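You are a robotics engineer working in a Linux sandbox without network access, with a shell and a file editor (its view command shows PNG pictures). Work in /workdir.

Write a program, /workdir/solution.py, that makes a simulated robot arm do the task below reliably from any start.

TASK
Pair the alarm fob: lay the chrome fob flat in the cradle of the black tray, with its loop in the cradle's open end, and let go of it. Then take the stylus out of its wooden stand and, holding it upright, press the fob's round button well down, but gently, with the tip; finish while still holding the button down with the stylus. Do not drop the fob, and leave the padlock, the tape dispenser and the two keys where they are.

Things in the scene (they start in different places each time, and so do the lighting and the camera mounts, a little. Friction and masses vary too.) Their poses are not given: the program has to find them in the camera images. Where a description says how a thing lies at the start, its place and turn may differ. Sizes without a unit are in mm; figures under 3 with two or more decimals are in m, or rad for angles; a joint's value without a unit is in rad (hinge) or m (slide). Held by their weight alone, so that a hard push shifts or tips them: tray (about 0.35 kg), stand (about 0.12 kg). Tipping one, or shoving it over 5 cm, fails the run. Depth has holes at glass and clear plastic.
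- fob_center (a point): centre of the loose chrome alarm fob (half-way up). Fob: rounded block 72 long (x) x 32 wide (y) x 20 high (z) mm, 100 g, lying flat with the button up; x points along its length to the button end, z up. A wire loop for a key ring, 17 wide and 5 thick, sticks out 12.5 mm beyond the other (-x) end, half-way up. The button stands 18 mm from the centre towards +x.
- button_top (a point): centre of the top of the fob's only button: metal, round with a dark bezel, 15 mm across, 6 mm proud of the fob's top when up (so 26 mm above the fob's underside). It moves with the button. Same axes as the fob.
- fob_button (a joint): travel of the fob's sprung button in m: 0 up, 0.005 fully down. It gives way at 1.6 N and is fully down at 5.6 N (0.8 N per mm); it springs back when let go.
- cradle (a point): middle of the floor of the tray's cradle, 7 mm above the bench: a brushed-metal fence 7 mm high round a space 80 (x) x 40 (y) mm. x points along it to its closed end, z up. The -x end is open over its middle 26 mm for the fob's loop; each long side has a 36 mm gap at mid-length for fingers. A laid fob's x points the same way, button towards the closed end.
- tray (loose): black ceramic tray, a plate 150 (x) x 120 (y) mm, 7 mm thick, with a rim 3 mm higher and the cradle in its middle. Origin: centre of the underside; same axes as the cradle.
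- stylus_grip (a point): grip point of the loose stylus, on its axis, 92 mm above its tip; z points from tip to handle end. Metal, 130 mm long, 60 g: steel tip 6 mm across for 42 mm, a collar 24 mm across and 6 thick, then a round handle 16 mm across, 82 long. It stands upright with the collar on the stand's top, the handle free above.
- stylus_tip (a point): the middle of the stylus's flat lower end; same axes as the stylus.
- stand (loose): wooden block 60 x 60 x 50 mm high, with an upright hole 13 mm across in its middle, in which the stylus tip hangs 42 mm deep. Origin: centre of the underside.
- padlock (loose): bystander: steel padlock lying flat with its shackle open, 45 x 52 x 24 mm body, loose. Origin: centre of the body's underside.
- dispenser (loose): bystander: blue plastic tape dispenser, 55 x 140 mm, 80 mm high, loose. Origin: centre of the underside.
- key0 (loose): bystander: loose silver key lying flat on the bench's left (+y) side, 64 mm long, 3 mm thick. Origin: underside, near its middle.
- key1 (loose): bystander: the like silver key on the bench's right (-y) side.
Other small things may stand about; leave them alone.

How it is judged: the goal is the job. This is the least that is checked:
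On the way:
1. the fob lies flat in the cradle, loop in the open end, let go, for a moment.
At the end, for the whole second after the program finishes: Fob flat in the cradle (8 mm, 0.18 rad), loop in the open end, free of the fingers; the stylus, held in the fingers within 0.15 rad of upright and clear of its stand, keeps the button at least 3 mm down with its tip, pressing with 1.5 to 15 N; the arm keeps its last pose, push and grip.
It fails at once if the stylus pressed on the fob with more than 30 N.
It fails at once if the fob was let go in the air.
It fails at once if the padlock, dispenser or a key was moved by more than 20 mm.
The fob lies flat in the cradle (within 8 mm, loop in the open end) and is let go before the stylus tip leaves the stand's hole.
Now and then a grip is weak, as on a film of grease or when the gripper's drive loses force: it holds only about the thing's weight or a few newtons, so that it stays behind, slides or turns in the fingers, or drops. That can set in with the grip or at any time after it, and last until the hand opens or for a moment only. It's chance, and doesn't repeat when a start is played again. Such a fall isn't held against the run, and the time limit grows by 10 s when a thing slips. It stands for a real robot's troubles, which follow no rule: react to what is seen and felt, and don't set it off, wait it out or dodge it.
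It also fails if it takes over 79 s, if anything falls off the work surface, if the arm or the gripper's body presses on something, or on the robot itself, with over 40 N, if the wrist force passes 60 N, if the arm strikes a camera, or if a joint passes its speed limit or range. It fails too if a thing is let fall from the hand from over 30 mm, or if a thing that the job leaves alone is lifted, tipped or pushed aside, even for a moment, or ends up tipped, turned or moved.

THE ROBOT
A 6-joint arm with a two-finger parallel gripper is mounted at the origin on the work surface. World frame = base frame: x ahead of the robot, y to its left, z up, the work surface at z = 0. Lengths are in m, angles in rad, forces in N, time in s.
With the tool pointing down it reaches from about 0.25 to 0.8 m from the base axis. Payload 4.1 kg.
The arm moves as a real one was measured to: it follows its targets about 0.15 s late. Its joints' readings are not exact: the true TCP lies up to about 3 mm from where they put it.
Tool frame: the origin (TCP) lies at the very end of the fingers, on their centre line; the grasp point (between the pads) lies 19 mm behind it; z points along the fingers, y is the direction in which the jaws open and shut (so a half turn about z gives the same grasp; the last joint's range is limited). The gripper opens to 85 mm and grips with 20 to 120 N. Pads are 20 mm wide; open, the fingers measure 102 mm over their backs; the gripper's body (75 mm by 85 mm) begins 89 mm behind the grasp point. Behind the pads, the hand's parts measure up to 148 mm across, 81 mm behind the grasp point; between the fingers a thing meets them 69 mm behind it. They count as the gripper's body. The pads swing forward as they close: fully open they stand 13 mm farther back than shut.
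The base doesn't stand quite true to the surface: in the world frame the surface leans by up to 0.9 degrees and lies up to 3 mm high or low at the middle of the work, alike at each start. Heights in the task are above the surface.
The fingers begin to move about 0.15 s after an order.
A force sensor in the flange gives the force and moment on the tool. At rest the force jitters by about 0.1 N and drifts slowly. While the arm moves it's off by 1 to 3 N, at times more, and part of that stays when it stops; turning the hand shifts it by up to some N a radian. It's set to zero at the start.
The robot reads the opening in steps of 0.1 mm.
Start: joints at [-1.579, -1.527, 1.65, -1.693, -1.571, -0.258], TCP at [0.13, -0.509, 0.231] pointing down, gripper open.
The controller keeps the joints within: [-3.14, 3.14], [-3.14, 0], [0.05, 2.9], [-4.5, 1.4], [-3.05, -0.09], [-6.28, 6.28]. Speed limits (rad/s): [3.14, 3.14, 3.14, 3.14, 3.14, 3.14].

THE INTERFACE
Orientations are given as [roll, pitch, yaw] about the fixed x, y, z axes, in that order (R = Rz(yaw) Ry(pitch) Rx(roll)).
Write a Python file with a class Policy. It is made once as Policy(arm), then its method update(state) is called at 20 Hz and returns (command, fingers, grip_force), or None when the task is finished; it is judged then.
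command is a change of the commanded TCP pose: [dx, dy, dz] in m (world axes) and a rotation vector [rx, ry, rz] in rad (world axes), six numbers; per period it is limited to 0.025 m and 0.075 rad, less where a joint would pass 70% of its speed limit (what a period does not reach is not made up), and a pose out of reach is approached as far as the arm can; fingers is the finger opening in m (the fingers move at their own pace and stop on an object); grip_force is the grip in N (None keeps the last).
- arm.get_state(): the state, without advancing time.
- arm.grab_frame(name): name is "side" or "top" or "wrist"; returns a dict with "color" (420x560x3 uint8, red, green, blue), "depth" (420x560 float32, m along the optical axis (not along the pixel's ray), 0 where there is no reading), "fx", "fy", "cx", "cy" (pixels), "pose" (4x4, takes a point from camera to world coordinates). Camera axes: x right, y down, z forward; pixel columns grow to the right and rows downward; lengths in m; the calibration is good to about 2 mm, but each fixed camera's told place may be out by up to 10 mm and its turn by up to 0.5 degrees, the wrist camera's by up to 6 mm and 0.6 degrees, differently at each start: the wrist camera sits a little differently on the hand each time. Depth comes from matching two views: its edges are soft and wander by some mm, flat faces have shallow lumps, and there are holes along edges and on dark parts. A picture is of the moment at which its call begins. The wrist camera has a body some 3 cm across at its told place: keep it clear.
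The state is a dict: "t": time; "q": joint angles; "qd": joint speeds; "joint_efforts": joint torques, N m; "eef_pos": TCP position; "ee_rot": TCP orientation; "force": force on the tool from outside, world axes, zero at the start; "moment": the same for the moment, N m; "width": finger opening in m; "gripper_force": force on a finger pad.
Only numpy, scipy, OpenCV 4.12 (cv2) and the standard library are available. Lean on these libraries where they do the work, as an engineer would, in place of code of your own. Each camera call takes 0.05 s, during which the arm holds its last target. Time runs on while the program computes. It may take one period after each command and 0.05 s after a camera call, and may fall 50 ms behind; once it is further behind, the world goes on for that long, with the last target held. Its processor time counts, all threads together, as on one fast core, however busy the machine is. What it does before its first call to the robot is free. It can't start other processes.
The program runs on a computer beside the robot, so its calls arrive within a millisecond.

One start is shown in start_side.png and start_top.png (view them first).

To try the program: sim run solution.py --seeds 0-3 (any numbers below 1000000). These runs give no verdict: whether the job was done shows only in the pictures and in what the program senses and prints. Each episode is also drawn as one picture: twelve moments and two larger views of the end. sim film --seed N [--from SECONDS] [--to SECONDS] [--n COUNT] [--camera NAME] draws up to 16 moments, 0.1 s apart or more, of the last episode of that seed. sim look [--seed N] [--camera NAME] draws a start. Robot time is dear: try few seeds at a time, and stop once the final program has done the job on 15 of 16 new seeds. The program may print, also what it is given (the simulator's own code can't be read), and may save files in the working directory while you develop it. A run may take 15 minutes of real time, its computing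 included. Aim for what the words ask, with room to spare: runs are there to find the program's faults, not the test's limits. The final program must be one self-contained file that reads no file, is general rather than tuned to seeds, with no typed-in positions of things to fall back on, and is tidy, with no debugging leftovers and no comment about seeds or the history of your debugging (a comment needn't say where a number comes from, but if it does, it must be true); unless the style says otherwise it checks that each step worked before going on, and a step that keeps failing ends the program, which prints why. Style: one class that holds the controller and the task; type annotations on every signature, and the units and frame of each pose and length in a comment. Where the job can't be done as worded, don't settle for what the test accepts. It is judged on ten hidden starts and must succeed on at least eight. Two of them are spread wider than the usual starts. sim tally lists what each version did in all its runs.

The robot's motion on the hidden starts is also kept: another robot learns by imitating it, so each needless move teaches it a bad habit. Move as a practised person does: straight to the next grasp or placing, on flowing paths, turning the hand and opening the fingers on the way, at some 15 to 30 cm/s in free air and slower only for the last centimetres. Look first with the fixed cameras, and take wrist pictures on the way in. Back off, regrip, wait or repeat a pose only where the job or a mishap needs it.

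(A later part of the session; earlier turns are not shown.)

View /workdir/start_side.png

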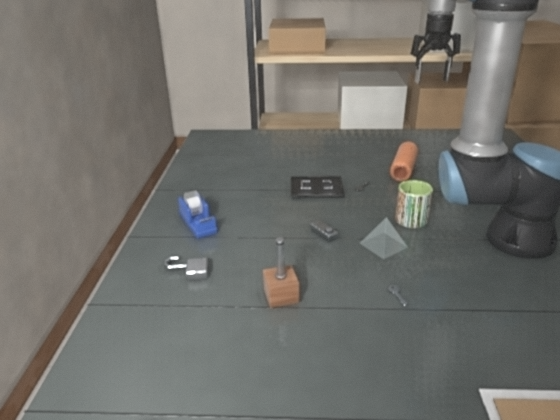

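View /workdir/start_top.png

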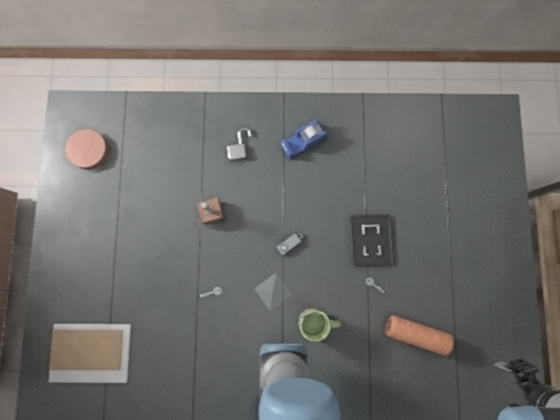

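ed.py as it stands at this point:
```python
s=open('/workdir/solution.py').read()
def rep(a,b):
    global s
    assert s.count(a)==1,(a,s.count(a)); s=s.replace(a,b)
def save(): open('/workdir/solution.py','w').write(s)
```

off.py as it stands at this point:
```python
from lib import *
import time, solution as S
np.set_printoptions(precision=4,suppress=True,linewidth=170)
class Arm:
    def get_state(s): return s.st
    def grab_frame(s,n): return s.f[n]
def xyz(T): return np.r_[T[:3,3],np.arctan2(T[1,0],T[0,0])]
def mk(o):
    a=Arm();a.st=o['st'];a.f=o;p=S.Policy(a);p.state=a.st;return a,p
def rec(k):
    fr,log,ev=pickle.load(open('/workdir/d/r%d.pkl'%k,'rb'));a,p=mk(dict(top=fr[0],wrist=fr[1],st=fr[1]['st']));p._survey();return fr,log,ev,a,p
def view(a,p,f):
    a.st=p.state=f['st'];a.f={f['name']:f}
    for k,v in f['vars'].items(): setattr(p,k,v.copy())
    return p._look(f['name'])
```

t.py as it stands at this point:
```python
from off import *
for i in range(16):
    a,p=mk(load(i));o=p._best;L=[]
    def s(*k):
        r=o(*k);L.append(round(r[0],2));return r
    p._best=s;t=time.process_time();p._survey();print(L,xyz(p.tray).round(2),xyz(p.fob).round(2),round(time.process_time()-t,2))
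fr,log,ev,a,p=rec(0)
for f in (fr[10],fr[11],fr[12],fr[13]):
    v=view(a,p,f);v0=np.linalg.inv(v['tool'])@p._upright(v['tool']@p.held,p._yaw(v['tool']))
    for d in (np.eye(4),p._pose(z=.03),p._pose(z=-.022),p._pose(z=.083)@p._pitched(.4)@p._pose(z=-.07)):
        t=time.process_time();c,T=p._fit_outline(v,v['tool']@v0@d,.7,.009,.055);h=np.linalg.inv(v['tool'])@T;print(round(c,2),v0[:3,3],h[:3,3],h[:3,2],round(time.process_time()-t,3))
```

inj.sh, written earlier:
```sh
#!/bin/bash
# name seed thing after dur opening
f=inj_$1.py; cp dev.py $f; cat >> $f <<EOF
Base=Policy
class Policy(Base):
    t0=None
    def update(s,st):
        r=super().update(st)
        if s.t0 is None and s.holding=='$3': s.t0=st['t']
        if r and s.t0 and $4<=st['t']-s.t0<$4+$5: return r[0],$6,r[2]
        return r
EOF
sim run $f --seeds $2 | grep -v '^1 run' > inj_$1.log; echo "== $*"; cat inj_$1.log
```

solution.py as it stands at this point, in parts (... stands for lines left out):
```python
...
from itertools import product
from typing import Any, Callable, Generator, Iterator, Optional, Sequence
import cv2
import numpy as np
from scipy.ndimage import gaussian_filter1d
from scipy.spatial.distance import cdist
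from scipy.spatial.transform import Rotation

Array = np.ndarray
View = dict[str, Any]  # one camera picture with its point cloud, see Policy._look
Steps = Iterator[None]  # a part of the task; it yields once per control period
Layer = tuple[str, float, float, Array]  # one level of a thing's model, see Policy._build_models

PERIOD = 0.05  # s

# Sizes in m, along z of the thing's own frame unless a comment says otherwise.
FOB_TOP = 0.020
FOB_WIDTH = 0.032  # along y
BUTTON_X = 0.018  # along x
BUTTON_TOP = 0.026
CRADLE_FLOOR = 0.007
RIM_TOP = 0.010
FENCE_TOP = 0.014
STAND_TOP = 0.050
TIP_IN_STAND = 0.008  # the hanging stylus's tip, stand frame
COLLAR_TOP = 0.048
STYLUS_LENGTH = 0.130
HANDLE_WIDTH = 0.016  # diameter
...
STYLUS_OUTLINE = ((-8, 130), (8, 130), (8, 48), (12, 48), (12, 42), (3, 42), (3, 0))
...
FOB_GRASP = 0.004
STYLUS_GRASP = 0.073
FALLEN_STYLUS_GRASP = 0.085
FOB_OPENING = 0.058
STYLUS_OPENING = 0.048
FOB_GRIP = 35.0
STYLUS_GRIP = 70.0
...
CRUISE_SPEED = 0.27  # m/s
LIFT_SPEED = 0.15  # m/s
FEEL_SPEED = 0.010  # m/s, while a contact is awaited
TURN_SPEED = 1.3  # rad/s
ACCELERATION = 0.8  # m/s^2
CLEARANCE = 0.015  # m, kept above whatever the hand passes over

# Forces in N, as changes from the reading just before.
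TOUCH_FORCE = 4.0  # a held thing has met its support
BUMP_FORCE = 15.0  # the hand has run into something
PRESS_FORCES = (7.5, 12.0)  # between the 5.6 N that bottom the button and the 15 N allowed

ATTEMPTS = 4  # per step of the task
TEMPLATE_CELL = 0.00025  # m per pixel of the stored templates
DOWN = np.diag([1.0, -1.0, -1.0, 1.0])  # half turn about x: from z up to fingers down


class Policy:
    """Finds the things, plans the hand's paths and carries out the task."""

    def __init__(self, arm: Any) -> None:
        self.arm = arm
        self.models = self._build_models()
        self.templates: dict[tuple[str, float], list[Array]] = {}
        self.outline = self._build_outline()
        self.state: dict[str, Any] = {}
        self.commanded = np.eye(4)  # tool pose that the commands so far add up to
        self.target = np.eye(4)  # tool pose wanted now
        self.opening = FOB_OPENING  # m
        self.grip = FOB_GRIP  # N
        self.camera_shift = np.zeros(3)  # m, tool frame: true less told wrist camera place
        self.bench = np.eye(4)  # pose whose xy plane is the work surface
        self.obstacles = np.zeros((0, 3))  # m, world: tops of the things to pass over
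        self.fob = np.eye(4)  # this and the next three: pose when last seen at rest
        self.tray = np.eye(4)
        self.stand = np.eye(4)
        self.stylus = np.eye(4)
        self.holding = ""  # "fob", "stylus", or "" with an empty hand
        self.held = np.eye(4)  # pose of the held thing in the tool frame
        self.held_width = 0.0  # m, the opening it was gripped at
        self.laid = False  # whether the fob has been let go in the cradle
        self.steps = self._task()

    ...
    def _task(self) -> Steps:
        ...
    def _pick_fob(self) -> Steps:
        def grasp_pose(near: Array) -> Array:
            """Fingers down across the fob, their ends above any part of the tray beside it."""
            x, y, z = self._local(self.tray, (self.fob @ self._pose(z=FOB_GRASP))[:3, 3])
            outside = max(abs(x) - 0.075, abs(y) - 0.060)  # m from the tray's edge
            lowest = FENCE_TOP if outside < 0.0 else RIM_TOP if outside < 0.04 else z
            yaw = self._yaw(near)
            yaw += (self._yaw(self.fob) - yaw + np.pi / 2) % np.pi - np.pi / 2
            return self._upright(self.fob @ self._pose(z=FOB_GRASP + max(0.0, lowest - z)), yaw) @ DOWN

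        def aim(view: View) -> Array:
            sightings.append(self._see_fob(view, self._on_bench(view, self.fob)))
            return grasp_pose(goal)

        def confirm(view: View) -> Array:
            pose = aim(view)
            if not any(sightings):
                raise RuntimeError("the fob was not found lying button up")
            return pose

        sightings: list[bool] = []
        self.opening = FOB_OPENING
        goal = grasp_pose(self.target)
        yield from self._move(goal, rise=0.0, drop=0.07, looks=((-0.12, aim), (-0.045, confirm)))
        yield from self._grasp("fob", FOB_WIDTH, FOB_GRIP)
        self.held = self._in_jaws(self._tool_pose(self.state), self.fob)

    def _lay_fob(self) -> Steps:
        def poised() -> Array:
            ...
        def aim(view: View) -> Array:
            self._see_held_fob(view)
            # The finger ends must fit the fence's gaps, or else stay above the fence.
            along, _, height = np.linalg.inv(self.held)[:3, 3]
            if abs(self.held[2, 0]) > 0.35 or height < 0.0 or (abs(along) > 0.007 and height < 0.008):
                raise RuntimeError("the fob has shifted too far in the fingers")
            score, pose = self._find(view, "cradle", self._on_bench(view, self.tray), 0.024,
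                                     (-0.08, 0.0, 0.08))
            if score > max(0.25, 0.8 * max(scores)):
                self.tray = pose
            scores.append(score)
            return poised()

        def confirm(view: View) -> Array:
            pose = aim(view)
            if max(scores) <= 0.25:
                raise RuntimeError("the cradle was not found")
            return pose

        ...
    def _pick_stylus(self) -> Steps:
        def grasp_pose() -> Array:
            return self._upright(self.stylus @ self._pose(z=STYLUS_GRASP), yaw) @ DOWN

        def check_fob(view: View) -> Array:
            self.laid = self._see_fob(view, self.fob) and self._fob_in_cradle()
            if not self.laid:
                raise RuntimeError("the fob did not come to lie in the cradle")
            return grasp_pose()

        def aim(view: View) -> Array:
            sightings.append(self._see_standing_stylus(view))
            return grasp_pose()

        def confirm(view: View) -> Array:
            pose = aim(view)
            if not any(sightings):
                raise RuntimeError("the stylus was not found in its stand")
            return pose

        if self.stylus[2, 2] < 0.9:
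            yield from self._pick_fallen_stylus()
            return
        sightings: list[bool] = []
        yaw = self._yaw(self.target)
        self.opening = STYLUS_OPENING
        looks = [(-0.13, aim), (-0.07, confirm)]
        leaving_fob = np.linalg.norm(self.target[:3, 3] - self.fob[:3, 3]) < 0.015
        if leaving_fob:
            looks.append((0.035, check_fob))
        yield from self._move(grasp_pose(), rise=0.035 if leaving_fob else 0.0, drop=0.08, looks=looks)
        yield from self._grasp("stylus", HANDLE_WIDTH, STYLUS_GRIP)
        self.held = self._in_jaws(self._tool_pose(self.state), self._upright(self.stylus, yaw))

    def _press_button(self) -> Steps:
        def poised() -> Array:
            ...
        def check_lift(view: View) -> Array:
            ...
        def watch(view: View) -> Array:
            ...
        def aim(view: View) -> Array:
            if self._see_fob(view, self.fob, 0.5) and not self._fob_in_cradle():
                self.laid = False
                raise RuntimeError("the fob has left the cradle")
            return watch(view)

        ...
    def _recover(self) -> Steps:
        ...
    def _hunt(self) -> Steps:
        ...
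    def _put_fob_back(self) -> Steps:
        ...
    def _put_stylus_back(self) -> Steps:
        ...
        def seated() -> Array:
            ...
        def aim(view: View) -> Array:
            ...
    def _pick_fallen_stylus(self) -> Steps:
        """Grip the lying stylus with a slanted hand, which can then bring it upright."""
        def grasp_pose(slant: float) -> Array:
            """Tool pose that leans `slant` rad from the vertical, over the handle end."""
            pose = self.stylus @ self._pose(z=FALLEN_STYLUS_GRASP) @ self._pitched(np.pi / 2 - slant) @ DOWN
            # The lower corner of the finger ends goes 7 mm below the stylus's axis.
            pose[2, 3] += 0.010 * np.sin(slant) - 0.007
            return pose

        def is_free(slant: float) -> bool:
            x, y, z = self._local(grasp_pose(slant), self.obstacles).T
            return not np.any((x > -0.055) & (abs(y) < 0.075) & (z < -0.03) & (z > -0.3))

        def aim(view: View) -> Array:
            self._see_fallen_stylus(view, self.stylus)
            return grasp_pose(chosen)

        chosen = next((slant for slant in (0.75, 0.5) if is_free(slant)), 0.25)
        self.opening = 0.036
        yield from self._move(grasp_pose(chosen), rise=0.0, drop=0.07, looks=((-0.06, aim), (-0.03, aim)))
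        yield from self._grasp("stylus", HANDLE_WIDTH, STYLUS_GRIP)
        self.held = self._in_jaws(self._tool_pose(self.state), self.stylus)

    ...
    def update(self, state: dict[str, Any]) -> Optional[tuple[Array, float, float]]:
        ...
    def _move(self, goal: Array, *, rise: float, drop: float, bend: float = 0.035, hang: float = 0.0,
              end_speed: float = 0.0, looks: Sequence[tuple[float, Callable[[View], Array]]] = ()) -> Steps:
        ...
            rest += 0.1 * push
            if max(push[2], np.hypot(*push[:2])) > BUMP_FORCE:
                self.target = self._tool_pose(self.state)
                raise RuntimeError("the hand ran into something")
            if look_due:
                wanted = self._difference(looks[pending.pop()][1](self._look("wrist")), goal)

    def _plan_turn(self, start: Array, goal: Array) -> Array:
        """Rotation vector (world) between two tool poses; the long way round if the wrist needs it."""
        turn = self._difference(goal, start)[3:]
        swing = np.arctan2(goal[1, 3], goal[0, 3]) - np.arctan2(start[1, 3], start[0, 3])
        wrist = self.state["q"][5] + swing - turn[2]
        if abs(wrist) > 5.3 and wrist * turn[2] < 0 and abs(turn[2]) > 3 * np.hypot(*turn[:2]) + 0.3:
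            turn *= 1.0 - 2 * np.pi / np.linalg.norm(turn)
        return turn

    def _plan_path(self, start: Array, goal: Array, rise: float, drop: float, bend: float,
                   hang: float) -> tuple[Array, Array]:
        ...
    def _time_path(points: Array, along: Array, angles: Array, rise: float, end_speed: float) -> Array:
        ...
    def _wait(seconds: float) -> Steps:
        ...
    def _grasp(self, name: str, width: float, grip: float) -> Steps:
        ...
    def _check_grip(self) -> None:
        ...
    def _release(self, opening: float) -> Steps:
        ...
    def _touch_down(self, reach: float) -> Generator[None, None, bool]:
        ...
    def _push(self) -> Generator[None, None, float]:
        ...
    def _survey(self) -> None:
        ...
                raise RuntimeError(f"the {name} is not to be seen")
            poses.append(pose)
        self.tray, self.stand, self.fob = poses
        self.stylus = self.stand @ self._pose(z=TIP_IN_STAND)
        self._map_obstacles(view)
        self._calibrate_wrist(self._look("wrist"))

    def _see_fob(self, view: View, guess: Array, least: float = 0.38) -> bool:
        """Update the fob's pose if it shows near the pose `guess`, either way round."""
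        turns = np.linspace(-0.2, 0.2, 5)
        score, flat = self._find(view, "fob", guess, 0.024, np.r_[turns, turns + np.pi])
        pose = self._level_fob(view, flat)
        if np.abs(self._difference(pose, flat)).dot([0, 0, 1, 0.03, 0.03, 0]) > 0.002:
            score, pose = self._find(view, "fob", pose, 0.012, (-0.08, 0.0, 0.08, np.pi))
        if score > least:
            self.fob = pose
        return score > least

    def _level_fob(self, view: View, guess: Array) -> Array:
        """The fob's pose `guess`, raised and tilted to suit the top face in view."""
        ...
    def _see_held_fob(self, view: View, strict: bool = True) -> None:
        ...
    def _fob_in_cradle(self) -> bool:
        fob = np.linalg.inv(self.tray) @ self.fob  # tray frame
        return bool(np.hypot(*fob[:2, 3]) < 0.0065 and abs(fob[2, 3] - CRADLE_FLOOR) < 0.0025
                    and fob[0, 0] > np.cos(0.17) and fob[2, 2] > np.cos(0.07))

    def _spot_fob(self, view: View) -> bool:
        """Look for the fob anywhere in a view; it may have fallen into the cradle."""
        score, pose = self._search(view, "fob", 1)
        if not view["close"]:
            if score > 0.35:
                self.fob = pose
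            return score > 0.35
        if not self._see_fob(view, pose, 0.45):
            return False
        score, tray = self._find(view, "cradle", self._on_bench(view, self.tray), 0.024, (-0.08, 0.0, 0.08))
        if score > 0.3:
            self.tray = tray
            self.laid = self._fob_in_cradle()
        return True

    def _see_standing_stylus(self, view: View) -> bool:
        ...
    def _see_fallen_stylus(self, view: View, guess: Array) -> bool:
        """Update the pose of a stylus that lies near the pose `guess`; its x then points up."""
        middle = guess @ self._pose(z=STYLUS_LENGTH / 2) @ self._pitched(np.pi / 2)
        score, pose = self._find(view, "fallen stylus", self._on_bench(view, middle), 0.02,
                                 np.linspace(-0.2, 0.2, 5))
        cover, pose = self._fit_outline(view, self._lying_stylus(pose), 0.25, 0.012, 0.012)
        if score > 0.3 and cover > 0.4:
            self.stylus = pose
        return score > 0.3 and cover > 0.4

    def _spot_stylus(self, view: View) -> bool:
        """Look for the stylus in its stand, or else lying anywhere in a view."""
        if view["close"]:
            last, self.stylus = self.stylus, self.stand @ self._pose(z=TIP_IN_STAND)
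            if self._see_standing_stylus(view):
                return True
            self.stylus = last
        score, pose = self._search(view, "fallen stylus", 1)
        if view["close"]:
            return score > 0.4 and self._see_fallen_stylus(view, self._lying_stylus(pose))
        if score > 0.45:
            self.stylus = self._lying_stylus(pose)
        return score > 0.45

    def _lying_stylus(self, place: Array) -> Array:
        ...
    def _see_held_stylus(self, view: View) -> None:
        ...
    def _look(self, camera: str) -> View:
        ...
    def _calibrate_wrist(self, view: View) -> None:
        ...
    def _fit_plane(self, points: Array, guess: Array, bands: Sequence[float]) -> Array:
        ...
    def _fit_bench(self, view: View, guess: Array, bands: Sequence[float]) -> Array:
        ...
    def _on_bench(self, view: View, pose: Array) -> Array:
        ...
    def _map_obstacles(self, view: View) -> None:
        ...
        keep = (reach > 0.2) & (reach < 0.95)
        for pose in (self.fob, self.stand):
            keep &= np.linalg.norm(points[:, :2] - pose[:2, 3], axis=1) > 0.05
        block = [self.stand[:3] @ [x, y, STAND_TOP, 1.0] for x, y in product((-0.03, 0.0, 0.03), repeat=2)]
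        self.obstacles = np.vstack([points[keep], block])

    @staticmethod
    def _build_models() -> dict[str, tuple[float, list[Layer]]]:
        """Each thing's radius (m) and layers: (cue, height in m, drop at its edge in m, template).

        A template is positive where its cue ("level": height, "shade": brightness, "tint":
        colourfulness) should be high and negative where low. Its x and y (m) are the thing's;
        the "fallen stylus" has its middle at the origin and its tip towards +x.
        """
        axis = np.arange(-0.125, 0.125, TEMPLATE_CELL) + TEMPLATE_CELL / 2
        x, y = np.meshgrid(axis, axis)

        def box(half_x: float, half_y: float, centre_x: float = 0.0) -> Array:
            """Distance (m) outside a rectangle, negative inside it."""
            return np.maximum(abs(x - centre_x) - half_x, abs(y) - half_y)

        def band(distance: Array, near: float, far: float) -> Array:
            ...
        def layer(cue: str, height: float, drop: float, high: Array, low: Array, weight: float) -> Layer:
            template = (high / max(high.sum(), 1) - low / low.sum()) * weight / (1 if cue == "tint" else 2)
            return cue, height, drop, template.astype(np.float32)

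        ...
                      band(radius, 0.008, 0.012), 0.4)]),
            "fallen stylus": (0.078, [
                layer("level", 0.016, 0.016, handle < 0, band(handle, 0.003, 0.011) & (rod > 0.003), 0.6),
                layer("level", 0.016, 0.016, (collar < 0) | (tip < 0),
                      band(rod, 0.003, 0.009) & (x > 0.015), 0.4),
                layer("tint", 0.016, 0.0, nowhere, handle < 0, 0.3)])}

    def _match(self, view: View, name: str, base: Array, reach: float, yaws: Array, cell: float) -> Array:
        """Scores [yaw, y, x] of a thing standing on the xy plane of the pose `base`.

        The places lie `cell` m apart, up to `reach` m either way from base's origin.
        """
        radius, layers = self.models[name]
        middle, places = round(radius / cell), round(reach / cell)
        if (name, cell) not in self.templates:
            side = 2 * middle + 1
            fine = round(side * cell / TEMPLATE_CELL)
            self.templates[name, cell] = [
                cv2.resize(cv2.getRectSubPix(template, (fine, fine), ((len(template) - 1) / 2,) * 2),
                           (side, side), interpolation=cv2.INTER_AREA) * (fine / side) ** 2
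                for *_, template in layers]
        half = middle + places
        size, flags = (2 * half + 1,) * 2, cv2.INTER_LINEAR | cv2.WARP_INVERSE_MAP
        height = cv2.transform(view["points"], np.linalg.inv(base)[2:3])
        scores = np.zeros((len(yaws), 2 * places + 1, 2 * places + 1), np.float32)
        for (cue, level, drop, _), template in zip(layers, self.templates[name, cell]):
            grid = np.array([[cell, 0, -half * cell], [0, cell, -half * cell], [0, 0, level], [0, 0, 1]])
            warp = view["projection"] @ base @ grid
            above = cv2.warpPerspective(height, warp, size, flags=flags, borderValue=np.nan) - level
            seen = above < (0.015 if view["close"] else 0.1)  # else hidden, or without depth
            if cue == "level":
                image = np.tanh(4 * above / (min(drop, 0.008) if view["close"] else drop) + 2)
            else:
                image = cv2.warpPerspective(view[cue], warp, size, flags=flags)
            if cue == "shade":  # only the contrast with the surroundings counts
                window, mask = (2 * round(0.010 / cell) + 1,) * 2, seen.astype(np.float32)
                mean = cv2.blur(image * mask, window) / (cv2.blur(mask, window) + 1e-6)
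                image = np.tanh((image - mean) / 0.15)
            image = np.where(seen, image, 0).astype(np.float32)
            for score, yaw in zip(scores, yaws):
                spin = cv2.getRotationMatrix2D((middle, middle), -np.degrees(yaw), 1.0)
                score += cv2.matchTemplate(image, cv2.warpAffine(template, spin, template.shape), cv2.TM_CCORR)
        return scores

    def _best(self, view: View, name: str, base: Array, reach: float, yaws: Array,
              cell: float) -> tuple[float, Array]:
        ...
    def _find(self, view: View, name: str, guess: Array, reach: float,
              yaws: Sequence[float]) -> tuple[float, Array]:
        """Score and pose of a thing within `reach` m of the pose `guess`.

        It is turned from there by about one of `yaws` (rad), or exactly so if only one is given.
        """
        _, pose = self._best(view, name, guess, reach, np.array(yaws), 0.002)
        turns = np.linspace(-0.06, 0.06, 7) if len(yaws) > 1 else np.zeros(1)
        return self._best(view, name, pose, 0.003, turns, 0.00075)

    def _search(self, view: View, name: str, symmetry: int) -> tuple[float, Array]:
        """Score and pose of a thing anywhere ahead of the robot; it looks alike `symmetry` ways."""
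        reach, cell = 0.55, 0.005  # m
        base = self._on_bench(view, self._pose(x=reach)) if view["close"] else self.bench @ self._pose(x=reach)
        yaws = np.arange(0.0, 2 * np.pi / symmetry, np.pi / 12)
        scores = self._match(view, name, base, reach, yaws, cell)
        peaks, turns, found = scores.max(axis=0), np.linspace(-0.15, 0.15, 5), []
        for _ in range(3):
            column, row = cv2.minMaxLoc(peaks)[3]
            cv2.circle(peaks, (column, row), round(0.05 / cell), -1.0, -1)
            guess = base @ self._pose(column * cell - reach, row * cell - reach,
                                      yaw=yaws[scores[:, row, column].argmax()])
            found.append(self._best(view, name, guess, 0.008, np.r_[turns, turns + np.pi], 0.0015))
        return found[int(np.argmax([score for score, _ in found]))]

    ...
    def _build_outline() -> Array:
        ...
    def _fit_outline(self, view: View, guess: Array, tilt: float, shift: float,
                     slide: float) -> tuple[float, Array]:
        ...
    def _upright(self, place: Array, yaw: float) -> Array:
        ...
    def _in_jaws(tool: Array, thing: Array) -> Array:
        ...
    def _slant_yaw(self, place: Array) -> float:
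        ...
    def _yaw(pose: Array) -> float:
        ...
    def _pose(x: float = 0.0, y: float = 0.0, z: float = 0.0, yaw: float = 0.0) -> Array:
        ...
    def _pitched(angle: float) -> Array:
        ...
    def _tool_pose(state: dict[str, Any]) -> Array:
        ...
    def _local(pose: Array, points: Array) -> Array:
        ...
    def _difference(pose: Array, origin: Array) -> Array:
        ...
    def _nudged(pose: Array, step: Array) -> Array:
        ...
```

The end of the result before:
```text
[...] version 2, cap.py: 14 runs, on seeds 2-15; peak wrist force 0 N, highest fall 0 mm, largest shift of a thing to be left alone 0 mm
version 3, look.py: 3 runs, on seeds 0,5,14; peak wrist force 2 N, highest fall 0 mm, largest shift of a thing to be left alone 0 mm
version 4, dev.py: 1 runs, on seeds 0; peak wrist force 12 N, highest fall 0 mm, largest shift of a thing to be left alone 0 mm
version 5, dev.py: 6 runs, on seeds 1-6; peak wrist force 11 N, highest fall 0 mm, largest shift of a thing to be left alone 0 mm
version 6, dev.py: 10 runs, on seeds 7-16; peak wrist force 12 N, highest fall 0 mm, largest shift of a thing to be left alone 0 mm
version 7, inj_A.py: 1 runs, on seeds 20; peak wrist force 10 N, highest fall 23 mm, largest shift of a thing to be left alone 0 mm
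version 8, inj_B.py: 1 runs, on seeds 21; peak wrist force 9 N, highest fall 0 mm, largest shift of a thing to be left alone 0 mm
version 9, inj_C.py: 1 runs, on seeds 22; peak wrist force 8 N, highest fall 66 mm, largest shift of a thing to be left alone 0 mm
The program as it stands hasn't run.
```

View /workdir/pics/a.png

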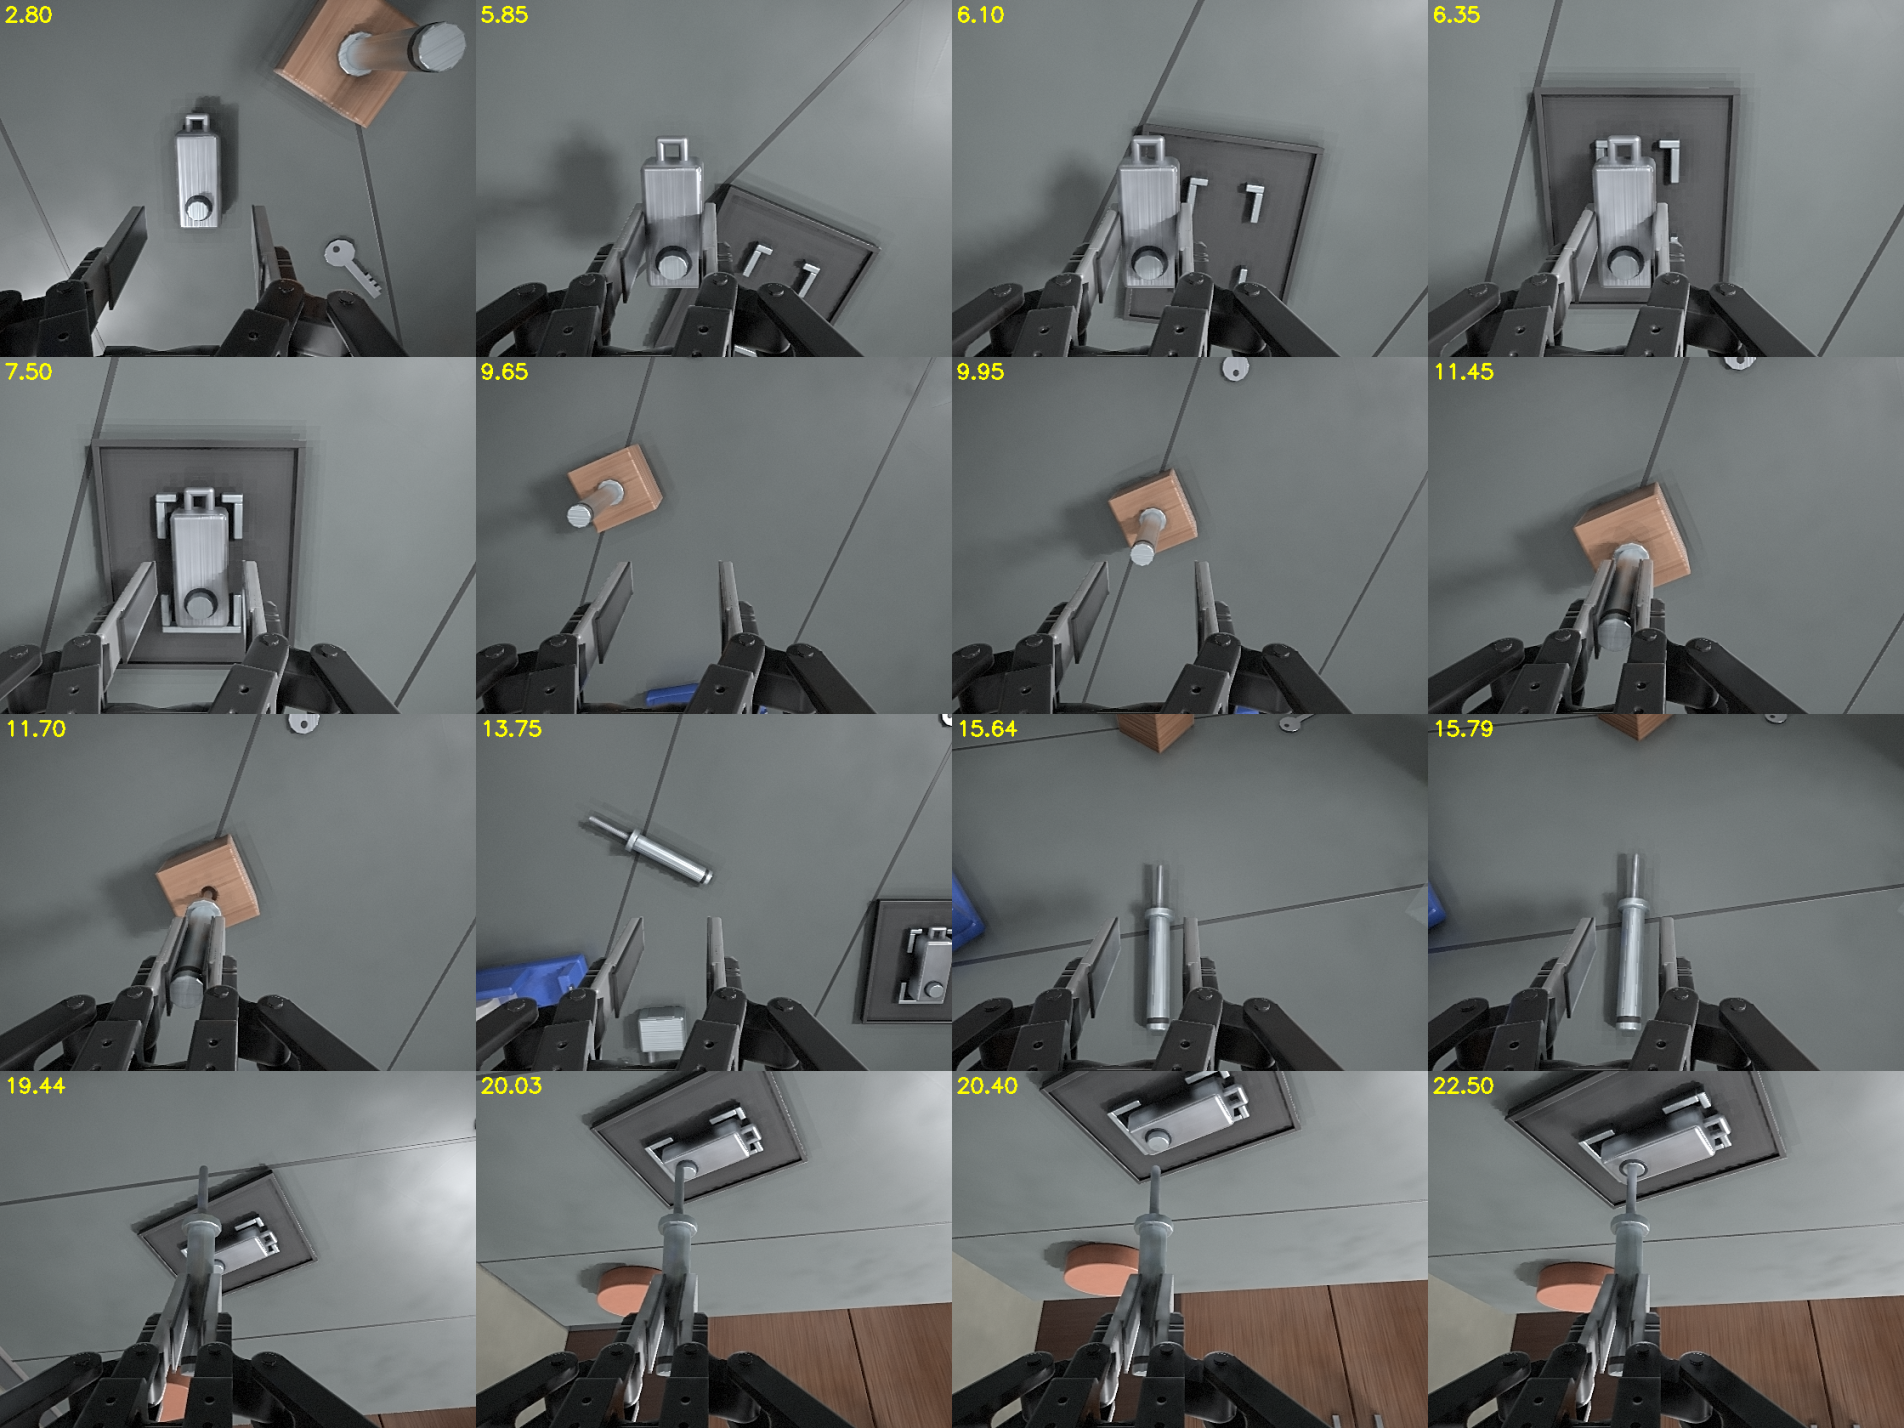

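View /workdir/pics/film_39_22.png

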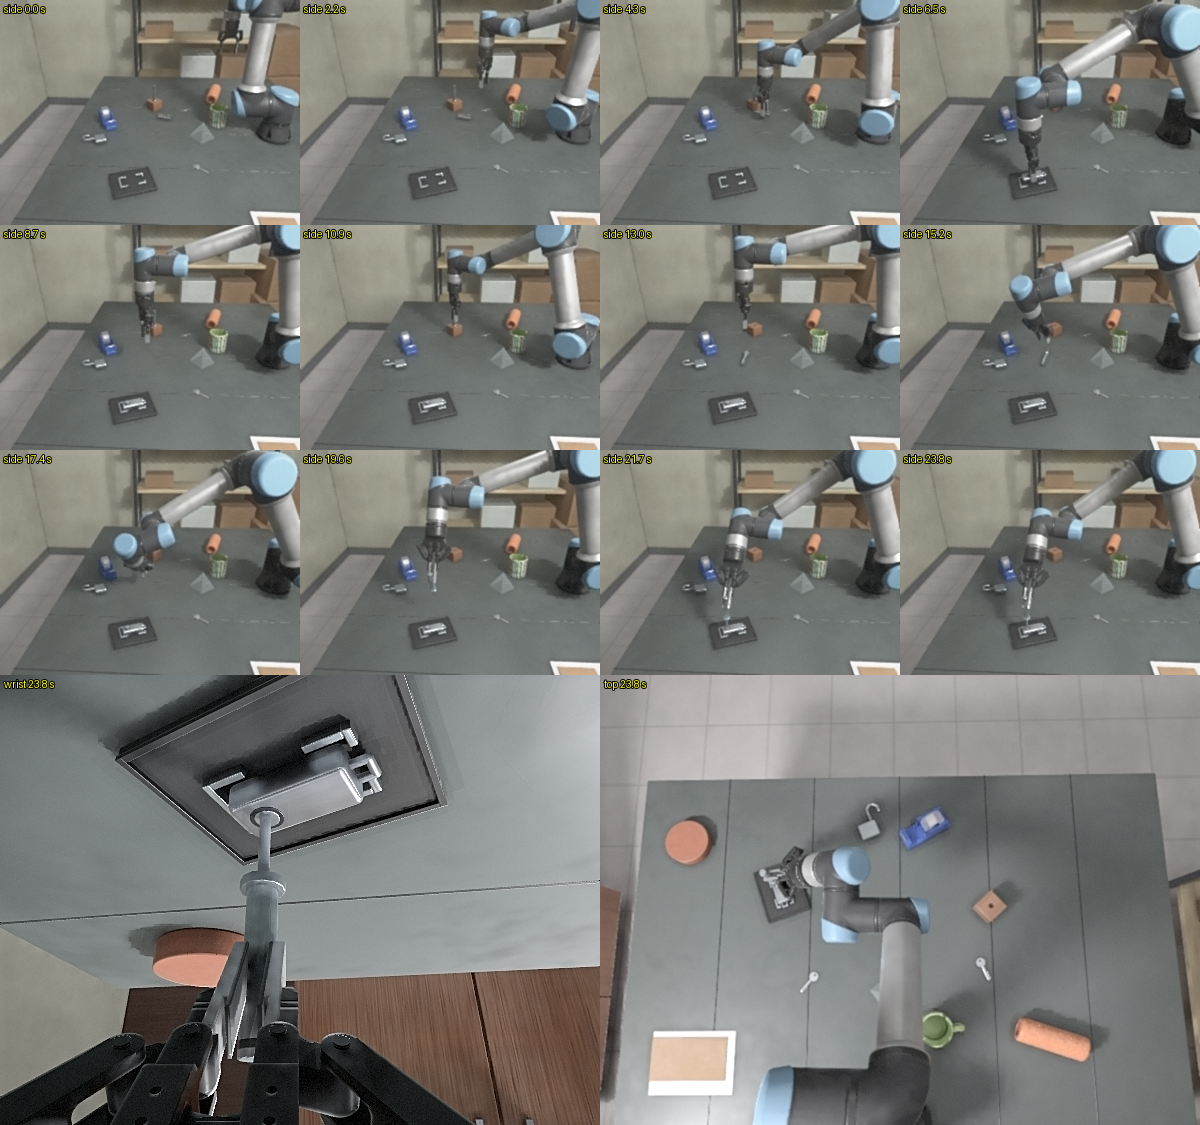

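```bash
cd /workdir; python3 - <<'E'
import ed
from ed import rep,save
import re
rep('''Layer = tuple[str, float, float, Array]  # one level of a thing's model, see Policy._build_models''','''Layer = tuple[str, float, float, dict[float, Array]]  # part of a model, see Policy._build_models''')
rep('''TEMPLATE_CELL = 0.00025  # m per pixel of the stored templates
''','''# Grid cells (m) for matching: a search of the whole bench, then of its best places; a
# search near a known place, then of its best place.
SEARCH_CELLS = (0.005, 0.0015)
FIND_CELLS = (0.002, 0.00075)
''')
rep('''        self.templates: dict[tuple[str, float], list[Array]] = {}
''','')
rep('''dict[str, tuple[float, list[Layer]]]:
        """Each thing's radius (m) and layers: (cue, height in m, drop at its edge in m, template).''','''dict[str, list[Layer]]:
        """Each thing as layers: (cue, height in m, drop at its edge in m, template for each cell).''')
rep('''        axis = np.arange(-0.125, 0.125, TEMPLATE_CELL) + TEMPLATE_CELL / 2
''','''        pixel = 0.00025  # m
        axis = (np.arange(1000) - 499.5) * pixel
''')
rep('''            return cue, height, drop, template.astype(np.float32)
''','''            templates = {}
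            for cell in SEARCH_CELLS + FIND_CELLS:
                side = 2 * round(np.hypot(x, y)[high | low].max() / cell) + 1
                fine = round(side * cell / pixel)
                patch = cv2.getRectSubPix(template.astype(np.float32), (fine, fine), (499.5, 499.5))
                templates[cell] = cv2.resize(patch, (side, side), interpolation=cv2.INTER_AREA) * (fine / side) ** 2
            return cue, height, drop, templates
''')
i=ed.s.index('        return {\n            "fob"');j=ed.s.index('    def _match')
b=re.sub(r': \(0\.\d+, \[',': [',ed.s[i:j]).replace(')]),',')],').replace(')])}',')]}')
ed.s=ed.s[:i]+b+ed.s[j:]
rep('''                layer("level", FENCE_TOP, 0.007, fence, floor, 0.25)],''','''                layer("level", FENCE_TOP, 0.007, fence, floor, 0.25),
                layer("level", RIM_TOP, RIM_TOP, band(plate, -0.003, 0.0), band(plate, 0.0, 0.004), 0.3)],''')
i=ed.s.index('        radius, layers = self.models[name]');j=ed.s.index('            grid = np.array([[cell')
ed.s=ed.s[:i]+'''        places, flags = round(reach / cell), cv2.INTER_LINEAR | cv2.WARP_INVERSE_MAP
        height = cv2.transform(view["points"], np.linalg.inv(base)[2:3])
        scores = np.zeros((len(yaws), 2 * places + 1, 2 * places + 1), np.float32)
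        for cue, level, drop, templates in self.models[name]:
            template = templates[cell]
            middle = len(template) // 2
            half = middle + places
            size = (2 * half + 1,) * 2
'''+ed.s[j:]
rep("np.array(yaws), 0.002)","np.array(yaws), FIND_CELLS[0])")
rep("turns, 0.00075)","turns, FIND_CELLS[1])")
rep("reach, cell = 0.55, 0.005  # m","reach, cell = 0.55, SEARCH_CELLS[0]  # m")
rep("np.pi], 0.0015))","np.pi], SEARCH_CELLS[1]))")
rep("if score > max(0.25, 0.8 * max(scores)):","if score > max(0.18, 0.8 * max(scores)):")
rep("if max(scores) <= 0.25:","if max(scores) <= 0.18:")
rep('''        if score > 0.3:
            self.tray = tray''','''        if score > 0.25:
            self.tray = tray''')
# fob checks
rep('''    def _see_fob(self, view: View, guess: Array, least: float = 0.38) -> bool:
        """Update the fob's pose if it shows near the pose `guess`, either way round."""
        turns = np.linspace(-0.2, 0.2, 5)
        score, flat = self._find(view, "fob", guess, 0.024, np.r_[turns, turns + np.pi])
        pose = self._level_fob(view, flat)
        if np.abs(self._difference(pose, flat)).dot([0, 0, 1, 0.03, 0.03, 0]) > 0.002:
            score, pose = self._find(view, "fob", pose, 0.012, (-0.08, 0.0, 0.08, np.pi))
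''','''    def _see_fob(self, view: View, guess: Array, least: float = 0.38, either_way: bool = True) -> bool:
        """Update the fob's pose if it shows near the pose `guess` with a score above `least`."""
        turns = np.linspace(-0.2, 0.2, 5)
        if either_way:
            turns = np.r_[turns, turns + np.pi]
        score, flat = self._find(view, "fob", guess, 0.024, turns)
        pose = self._level_fob(view, flat)
        if abs(pose[2, 3] - flat[2, 3]) > 0.002 or pose[:3, 2] @ flat[:3, 2] < np.cos(0.06):
            score, pose = self._find(view, "fob", pose, 0.012, turns)
''')
rep("if self._see_fob(view, self.fob, 0.5) and","if self._see_fob(view, self.fob, 0.55, either_way=False) and")
rep("< 0.0065 and abs(fob[2, 3] - CRADLE_FLOOR) < 0.0025","< 0.0075 and abs(fob[2, 3] - CRADLE_FLOOR) < 0.004")
# leaving low places
rep("self._move(goal, rise=0.0, drop=0.07, looks=((-0.12, aim), (-0.045, confirm)))","self._move(goal, rise=self._rise(), drop=0.07, looks=((-0.12, aim), (-0.045, confirm)))")
rep('''        leaving_fob = np.linalg.norm(self.target[:3, 3] - self.fob[:3, 3]) < 0.015
        if leaving_fob:
            looks.append((0.035, check_fob))
        yield from self._move(grasp_pose(), rise=0.035 if leaving_fob else 0.0, drop=0.08, looks=looks)''','''        if np.linalg.norm(self.target[:3, 3] - self.fob[:3, 3]) < 0.015:  # just let go of the fob
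            looks.append((0.035, check_fob))
        yield from self._move(grasp_pose(), rise=self._rise(), drop=0.08, looks=looks)''')
rep("self._move(grasp_pose(chosen), rise=0.0, drop=0.07, looks=((-0.06, aim), (-0.03, aim)))","self._move(grasp_pose(chosen), rise=self._rise(), drop=0.07,\n                              looks=((-0.06, aim), (-0.02, aim)))")
rep('''    def _plan_turn(''','''    def _rise(self) -> float:
        """How far (m) the empty hand must go straight up to be above a fob in the cradle."""
        return max(0.0, 0.045 - self._local(self.bench, self.target[:3, 3])[2])

    def _plan_turn(''')
# fallen stylus on top of other things
i=ed.s.index('        middle = guess @ self._pose(z=STYLUS_LENGTH / 2)');j=ed.s.index('        cover, pose = self._fit_outline(view, self._lying')
ed.s=ed.s[:i]+'''        middle = self._on_bench(view, guess @ self._pose(z=STYLUS_LENGTH / 2) @ self._pitched(np.pi / 2))
        for support in (0.0, RIM_TOP, FOB_TOP):  # it may lie on the bench, the tray or the fob
            score, pose = self._find(view, "fallen stylus", middle @ self._pose(z=support), 0.02,
                                     np.linspace(-0.2, 0.2, 5))
            if score > 0.4:
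                cover, pose = self._fit_outline(view, self._lying_stylus(pose), 0.35, 0.015, 0.012)
                if cover > 0.6:
                    self.stylus = pose
                    return True
        return False

'''+ed.s[ed.s.index('    def _spot_stylus'):]
rep('''        score, pose = self._search(view, "fallen stylus", 1)
        if view["close"]:
            return score > 0.4 and self._see_fallen_stylus(view, self._lying_stylus(pose))
        if score > 0.45:
            self.stylus = self._lying_stylus(pose)
        return score > 0.45
''','''            for support in (0.0, FENCE_TOP):
                score, pose = self._search(view, "fallen stylus", 1, support)
                if score > 0.45 and self._see_fallen_stylus(view, self._lying_stylus(pose)):
                    return True
            return False
        score, pose = self._search(view, "fallen stylus", 1)
        if score > 0.5:
            self.stylus = self._lying_stylus(pose)
        return score > 0.5
''')
rep('''    def _search(self, view: View, name: str, symmetry: int) -> tuple[float, Array]:
        """Score and pose of a thing anywhere ahead of the robot; it looks alike `symmetry` ways."""''','''    def _search(self, view: View, name: str, symmetry: int, support: float = 0.0) -> tuple[float, Array]:
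        """Score and pose of a thing anywhere ahead of the robot, `support` m above the bench.

        It looks alike `symmetry` ways round.
        """''')
rep('''        base = self._on_bench(view, self._pose(x=reach)) if view["close"] else self.bench @ self._pose(x=reach)
''','''        base = self._on_bench(view, self._pose(x=reach)) @ self._pose(z=support)
''')
save()
E
cat > t.py <<'E'
from off import *
for i in range(0,16,1):
    a,p=mk(load(i));o=p._best;L=[]
    def s(*k):
        r=o(*k);L.append(round(r[0],2));return r
    p._best=s;t=time.process_time();p._survey();t=time.process_time()-t
    r=p._search(p._look('top'),'fallen stylus',1)
    print(L[:9],'false stylus %.2f'%r[0],xyz(r[1]).round(2),round(t,2))
for k in (17,18,19,10,7):
    fr,log,ev,a,p=rec(k);out=[]
    for f in fr[4:11]:
        v=view(a,p,f);t=time.process_time();s,T=p._find(v,'cradle',p._on_bench(v,p.tray),.024,(-.08,0,.08));out.append('%.2f %s %.3f'%(s,(xyz(T)*[1e3,1e3,1e3,57.3]).round(1),time.process_time()-t))
    print(k,*out,sep='\n  ')
    print(' false:',[(round(p._search(v,'fallen stylus',1)[0],2),round(p._search(v,'fallen stylus',1,.014)[0],2),round(p._search(v,'fob',1)[0],2)) for v in [view(a,p,f) for f in fr[2::2]]])
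E
OMP_NUM_THREADS=1 python3 t.py
```

```text
[0.44, 0.18, 0.15, 0.66, 0.4, 0.35, 0.59, 0.27, 0.22] false stylus 0.40 [0.48 0.02 0.   1.12] 0.4
[0.45, 0.18, 0.22, 0.67, 0.37, 0.33, 0.53, 0.27, 0.24] false stylus 0.43 [ 0.55  0.07 -0.01  2.69] 0.39
[0.46, 0.19, 0.19, 0.66, 0.38, 0.36, 0.54, 0.26, 0.25] false stylus 0.44 [ 0.78  0.11  0.01 -2.62] 0.37
[0.47, 0.18, 0.19, 0.65, 0.38, 0.34, 0.48, 0.25, 0.23] false stylus 0.43 [ 0.49  0.06  0.   -0.08] 0.38
[0.46, 0.21, 0.19, 0.65, 0.39, 0.34, 0.53, 0.26, 0.29] false stylus 0.45 [ 0.44  0.04 -0.01 -2.43] 0.4
[0.45, 0.18, 0.21, 0.78, 0.37, 0.34, 0.49, 0.28, 0.23] false stylus 0.42 [ 0.55  0.02 -0.01  1.23] 0.38
[0.42, 0.18, 0.16, 0.72, 0.37, 0.34, 0.56, 0.26, 0.26] false stylus 0.43 [ 0.57  0.06 -0.   -1.05] 0.46
[0.42, 0.23, 0.19, 0.68, 0.43, 0.38, 0.5, 0.27, 0.24] false stylus 0.42 [ 0.26 -0.12  0.    1.05] 0.38
[0.47, 0.19, 0.19, 0.61, 0.4, 0.34, 0.43, 0.28, 0.25] false stylus 0.40 [ 0.75  0.05  0.   -2.62] 0.38
[0.43, 0.19, 0.21, 0.69, 0.39, 0.34, 0.52, 0.25, 0.24] false stylus 0.40 [ 0.79  0.09 -0.01 -2.73] 0.39
[0.42, 0.22, 0.19, 0.62, 0.37, 0.33, 0.43, 0.25, 0.26] false stylus 0.40 [ 0.26 -0.12 -0.    0.86] 0.38
[0.45, 0.22, 0.19, 0.71, 0.39, 0.36, 0.55, 0.25, 0.25] false stylus 0.41 [0.44 0.1  0.   0.52] 0.37
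[0.43, 0.21, 0.2, 0.67, 0.38, 0.34, 0.51, 0.27, 0.28] false stylus 0.45 [ 0.56  0.1   0.   -0.  ] 0.37
[0.46, 0.19, 0.2, 0.73, 0.37, 0.35, 0.44, 0.24, 0.29] false stylus 0.41 [ 0.55 -0.    0.01 -2.09] 0.38
[0.45, 0.2, 0.19, 0.64, 0.39, 0.33, 0.47, 0.27, 0.23] false stylus 0.41 [ 0.75  0.15 -0.    0.34] 0.38
[0.45, 0.18, 0.2, 0.62, 0.37, 0.32, 0.56, 0.28, 0.24] false stylus 0.41 [0.48 0.02 0.   1.57] 0.39
17
  0.25 [598.9 118.4  -0.5  28. ] 0.048
  0.51 [599.6 118.7  -0.5  28. ] 0.049
  0.53 [600.3 119.1  -0.5  28. ] 0.047
  0.43 [598.8 119.1  -0.5  28. ] 0.048
  0.19 [599.2 118.5  -0.5  28. ] 0.046
  0.40 [600.3 119.1  -0.7  28. ] 0.044
  0.42 [600.3 119.1  -0.7  29.1] 0.047
 false: [(0.48, 0.27, 0.48), (0.41, 0.23, 0.69), (0.39, 0.24, 0.72), (0.2, 0.21, 0.13), (0.22, 0.26, 0.16), (0.27, 0.26, 0.3), (0.25, 0.23, 0.14), (0.45, 0.35, 0.64), (0.41, 0.35, 0.61)]
18
  0.85 [601.9 163.4  -0.4 -21.3] 0.038
  0.60 [601.9 163.4  -0.4 -21.3] 0.038
  0.41 [601.9 163.4  -0.4 -21.3] 0.038
  0.70 [601.9 163.4  -0.3 -21.3] 0.038
  0.50 [600.3 162.7   0.1 -21.3] 0.038
  0.05 [597.7 161.5   0.2 -21.3] 0.038
  0.00 [611.7 179.7   0.1 -20.2] 0.039
 false: [(0.41, 0.27, 0.63), (0.28, 0.21, 0.19), (0.22, 0.28, 0.12), (0.45, 0.25, 0.35), (0.26, 0.21, 0.12), (0.21, 0.22, 0.14), (0.26, 0.23, 0.16), (0.43, 0.37, 0.57), (0.43, 0.33, 0.58)]
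19
  0.38 [606.3 333.6  -4.3  19.3] 0.054
  0.43 [606.  334.3  -4.   20.4] 0.054
  0.38 [607.  333.9  -3.5  20.4] 0.054
  0.70 [607.5 334.   -3.3  20.4] 0.054
  0.00 [589.9 299.7  -6.1  12.4] 0.054
  0.00 [589.9 299.7  -6.2  12.4] 0.054
  0.00 [589.9 299.7  -5.6  12.4] 0.054
 false: [(0.41, 0.24, 0.71), (0.21, 0.21, 0.14), (0.22, 0.23, 0.13), (0.27, 0.25, 0.16), (0.26, 0.22, 0.13), (0.88, 0.34, 0.42), (0.84, 0.22, 0.18), (0.38, 0.34, 0.36), (0.38, 0.33, 0.38)]
10
  0.59 [577.5 184.1  -2.   -7.5] 0.038
  0.54 [577.5 184.1  -1.6  -7.5] 0.038
  0.55 [578.2 184.   -1.3  -7.5] 0.038
  0.78 [577.5 184.1  -1.1  -7.5] 0.039
  0.01 [551.6 160.2  -3.4  -6.3] 0.039
  0.00 [547.  161.1  -4.  -15.5] 0.039
  0.00 [547.  161.1  -4.  -15.5] 0.038
 false: [(0.41, 0.25, 0.72), (0.23, 0.21, 0.13), (0.21, 0.21, 0.13), (0.26, 0.26, 0.17), (0.21, 0.22, 0.15), (0.3, 0.26, 0.14), (0.43, 0.29, 0.52), (0.31, 0.3, 0.33)]
7
  0.84 [ 472.3 -222.4    4.2   20.4] 0.041
  0.51 [ 471.6 -222.6    4.3   20.4] 0.041
  0.51 [ 470.9 -222.1    4.1   19.3] 0.044
  0.75 [ 470.9 -222.1    4.2   19.3] 0.050
  0.37 [ 474.5 -220.3    4.8   20.4] 0.040
  0.03 [ 496.7 -210.4    4.4   19.3] 0.040
  0.00 [ 460.7 -204.4    4.7   19.3] 0.039
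 false: [(0.42, 0.23, 0.63), (0.21, 0.21, 0.12), (0.2, 0.21, 0.15), (0.36, 0.26, 0.3), (0.3, 0.21, 0.26), (0.41, 0.35, 0.54), (0.41, 0.33, 0.61), (0.32, 0.3, 0.35)]
```

```bash
cd /workdir; python3 - <<'E'
from ed import *
rep("if score > 0.45 and self._see_fallen","if score > 0.52 and self._see_fallen")
rep('''            if score > 0.4:
                cover''','''            if score > 0.55:
                cover''')
rep('''        if score > 0.5:
            self.stylus = self._lying_stylus(pose)
        return score > 0.5''','''        if score > 0.52:
            self.stylus = self._lying_stylus(pose)
        return score > 0.52''')
save()
E
cat > inj2.sh <<'E'
#!/bin/bash
# name seed thing distance-to-cradle dur opening
f=inj_$1.py; cp dev.py $f; cat >> $f <<EOF
Base=Policy
class Policy(Base):
    t0=None
    def update(s,st):
        r=super().update(st)
        if s.t0 is None and s.holding=='$3' and np.linalg.norm(st['eef_pos'][:2]-s.tray[:2,3])<$4: s.t0=st['t']
        if r and s.t0 and st['t']-s.t0<$5 and r[1]==0: return r[0],$6,r[2]
        return r
EOF
sim run $f --seeds $2 | grep -v '^1 run' > inj_$1.log; echo "== $*"; cat inj_$1.log
E
chmod +x inj2.sh
cp dev.py inj_G.py; cat >> inj_G.py <<'E'
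Base=Policy
class Policy(Base):
    a=b=True
    def _touch_down(s,r):
        if s.a: s.a=False;raise RuntimeError('injected fob fault')
        return (yield from super()._touch_down(r))
    def _push(s):
        r=yield from super()._push()
        if s.b: s.b=False;raise RuntimeError('injected press fault')
        return r
E
./inj.sh D 23 fob 0.0 0.35 0.036; ./inj2.sh E 24 fob 0.085 0.2 0.04; ./inj2.sh F 25 stylus 0.025 30 0.01585; sim run inj_G.py --seeds 26;  ./inj2.sh H 27 stylus 0.15 0.25 0.024; ./inj.sh I 28 stylus 0.6 0.25 0.024
```

```text
== D 23 fob 0.0 0.35 0.036
seed 23: ran (21.24 s, 0.54 s of it while the program computed)
  peaks (forces smoothed over 0.04 s; joint_speed as a share of its limit): {'wrist_N': 9.37, 'joint_speed': 0.5}
  printed:
    At 5.0 s the fob slipped out of the fingers; trying again.
    travel 5.4 fob in tray [0.8, -0.0, 7.3, -2.3] tip in fob [18.5, 0.2, 19.9]
    Done: the fob is in its cradle and the stylus holds its button down.
    rec 20 weak []
seed 23 drawn, picture: /workdir/pics/film_40_23.png
== E 24 fob 0.085 0.2 0.04
seed 24: ran (13.57 s, 1.37 s of it while the program computed)
  peaks (forces smoothed over 0.04 s; joint_speed as a share of its limit): {'wrist_N': 31.23, 'joint_speed': 0.54}
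  printed:
    At 5.5 s the fob does not lie square in the fingers; trying again.
    At 5.9 s the fob slipped out of the fingers.
    At 7.6 s the fob was not found lying button up; trying again.
    Giving up: the fob is lost or not button up.
    rec 21 weak []
seed 24 drawn, picture: /workdir/pics/film_41_24.png
== F 25 stylus 0.025 30 0.01585
seed 25: ran (28.57 s, 0.27 s of it while the program computed)
  peaks (forces smoothed over 0.04 s; joint_speed as a share of its limit): {'wrist_N': 8.27, 'joint_speed': 0.41}
  printed:
    travel 29.4 fob in tray [-0.5, -0.4, 6.8, -0.0] tip in fob [19.1, -0.1, -4.0]
    Done: the fob is in its cradle and the stylus holds its button down.
    rec 22 weak [(13.0, 3)]
seed 25 drawn, picture: /workdir/pics/film_42_25.png
seed 26: ran (42.03 s, 0.73 s of it while the program computed)
  peaks (forces smoothed over 0.04 s; joint_speed as a share of its limit): {'wrist_N': 19.49, 'joint_speed': 0.35}
  printed:
    At 4.2 s the fob slipped out of the fingers; trying again.
    At 9.3 s injected fob fault; trying again.
    travel 5.6 fob in tray [-0.7, 1.6, 7.1, 0.0] tip in fob [18.3, 0.4, 20.2]
    At 27.7 s injected press fault; trying again.
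    travel 5.5 fob in tray [-0.7, 1.6, 7.1, 0.0] tip in fob [18.3, 0.4, 20.3]
    Done: the fob is in its cradle and the stylus holds its button down.
    rec 23 weak [(4.0, 5)]
seed 26 drawn, picture: /workdir/pics/film_43_26.png
1 run
== H 27 stylus 0.15 0.25 0.024
seed 27: ran (24.72 s, 0.57 s of it while the program computed)
  peaks (forces smoothed over 0.04 s; joint_speed as a share of its limit): {'wrist_N': 9.51, 'joint_speed': 0.42}
  printed:
    At 14.6 s the stylus is not seen in the fingers; trying again.
    At 15.0 s the stylus slipped out of the fingers.
    travel 5.5 fob in tray [-0.5, 0.8, 7.5, 4.6] tip in fob [18.4, 0.1, 19.9]
    Done: the fob is in its cradle and the stylus holds its button down.
    rec 24 weak []
seed 27 drawn, picture: /workdir/pics/film_44_27.png
== I 28 stylus 0.6 0.25 0.024
seed 28: ran (22.63 s, 0.53 s of it while the program computed)
  peaks (forces smoothed over 0.04 s; joint_speed as a share of its limit): {'wrist_N': 7.21, 'joint_speed': 0.35}
  printed:
    At 11.5 s the stylus slipped out of the fingers; trying again.
    At 16.1 s the fingers missed the stylus; trying again.
    At 18.7 s the fingers missed the stylus; trying again.
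    Giving up: 4 tries with the stylus failed; last, the fingers missed the stylus.
    rec 25 weak [(4.2, 38), (4.5, 23)]
seed 28 drawn, picture: /workdir/pics/film_45_28.png
```

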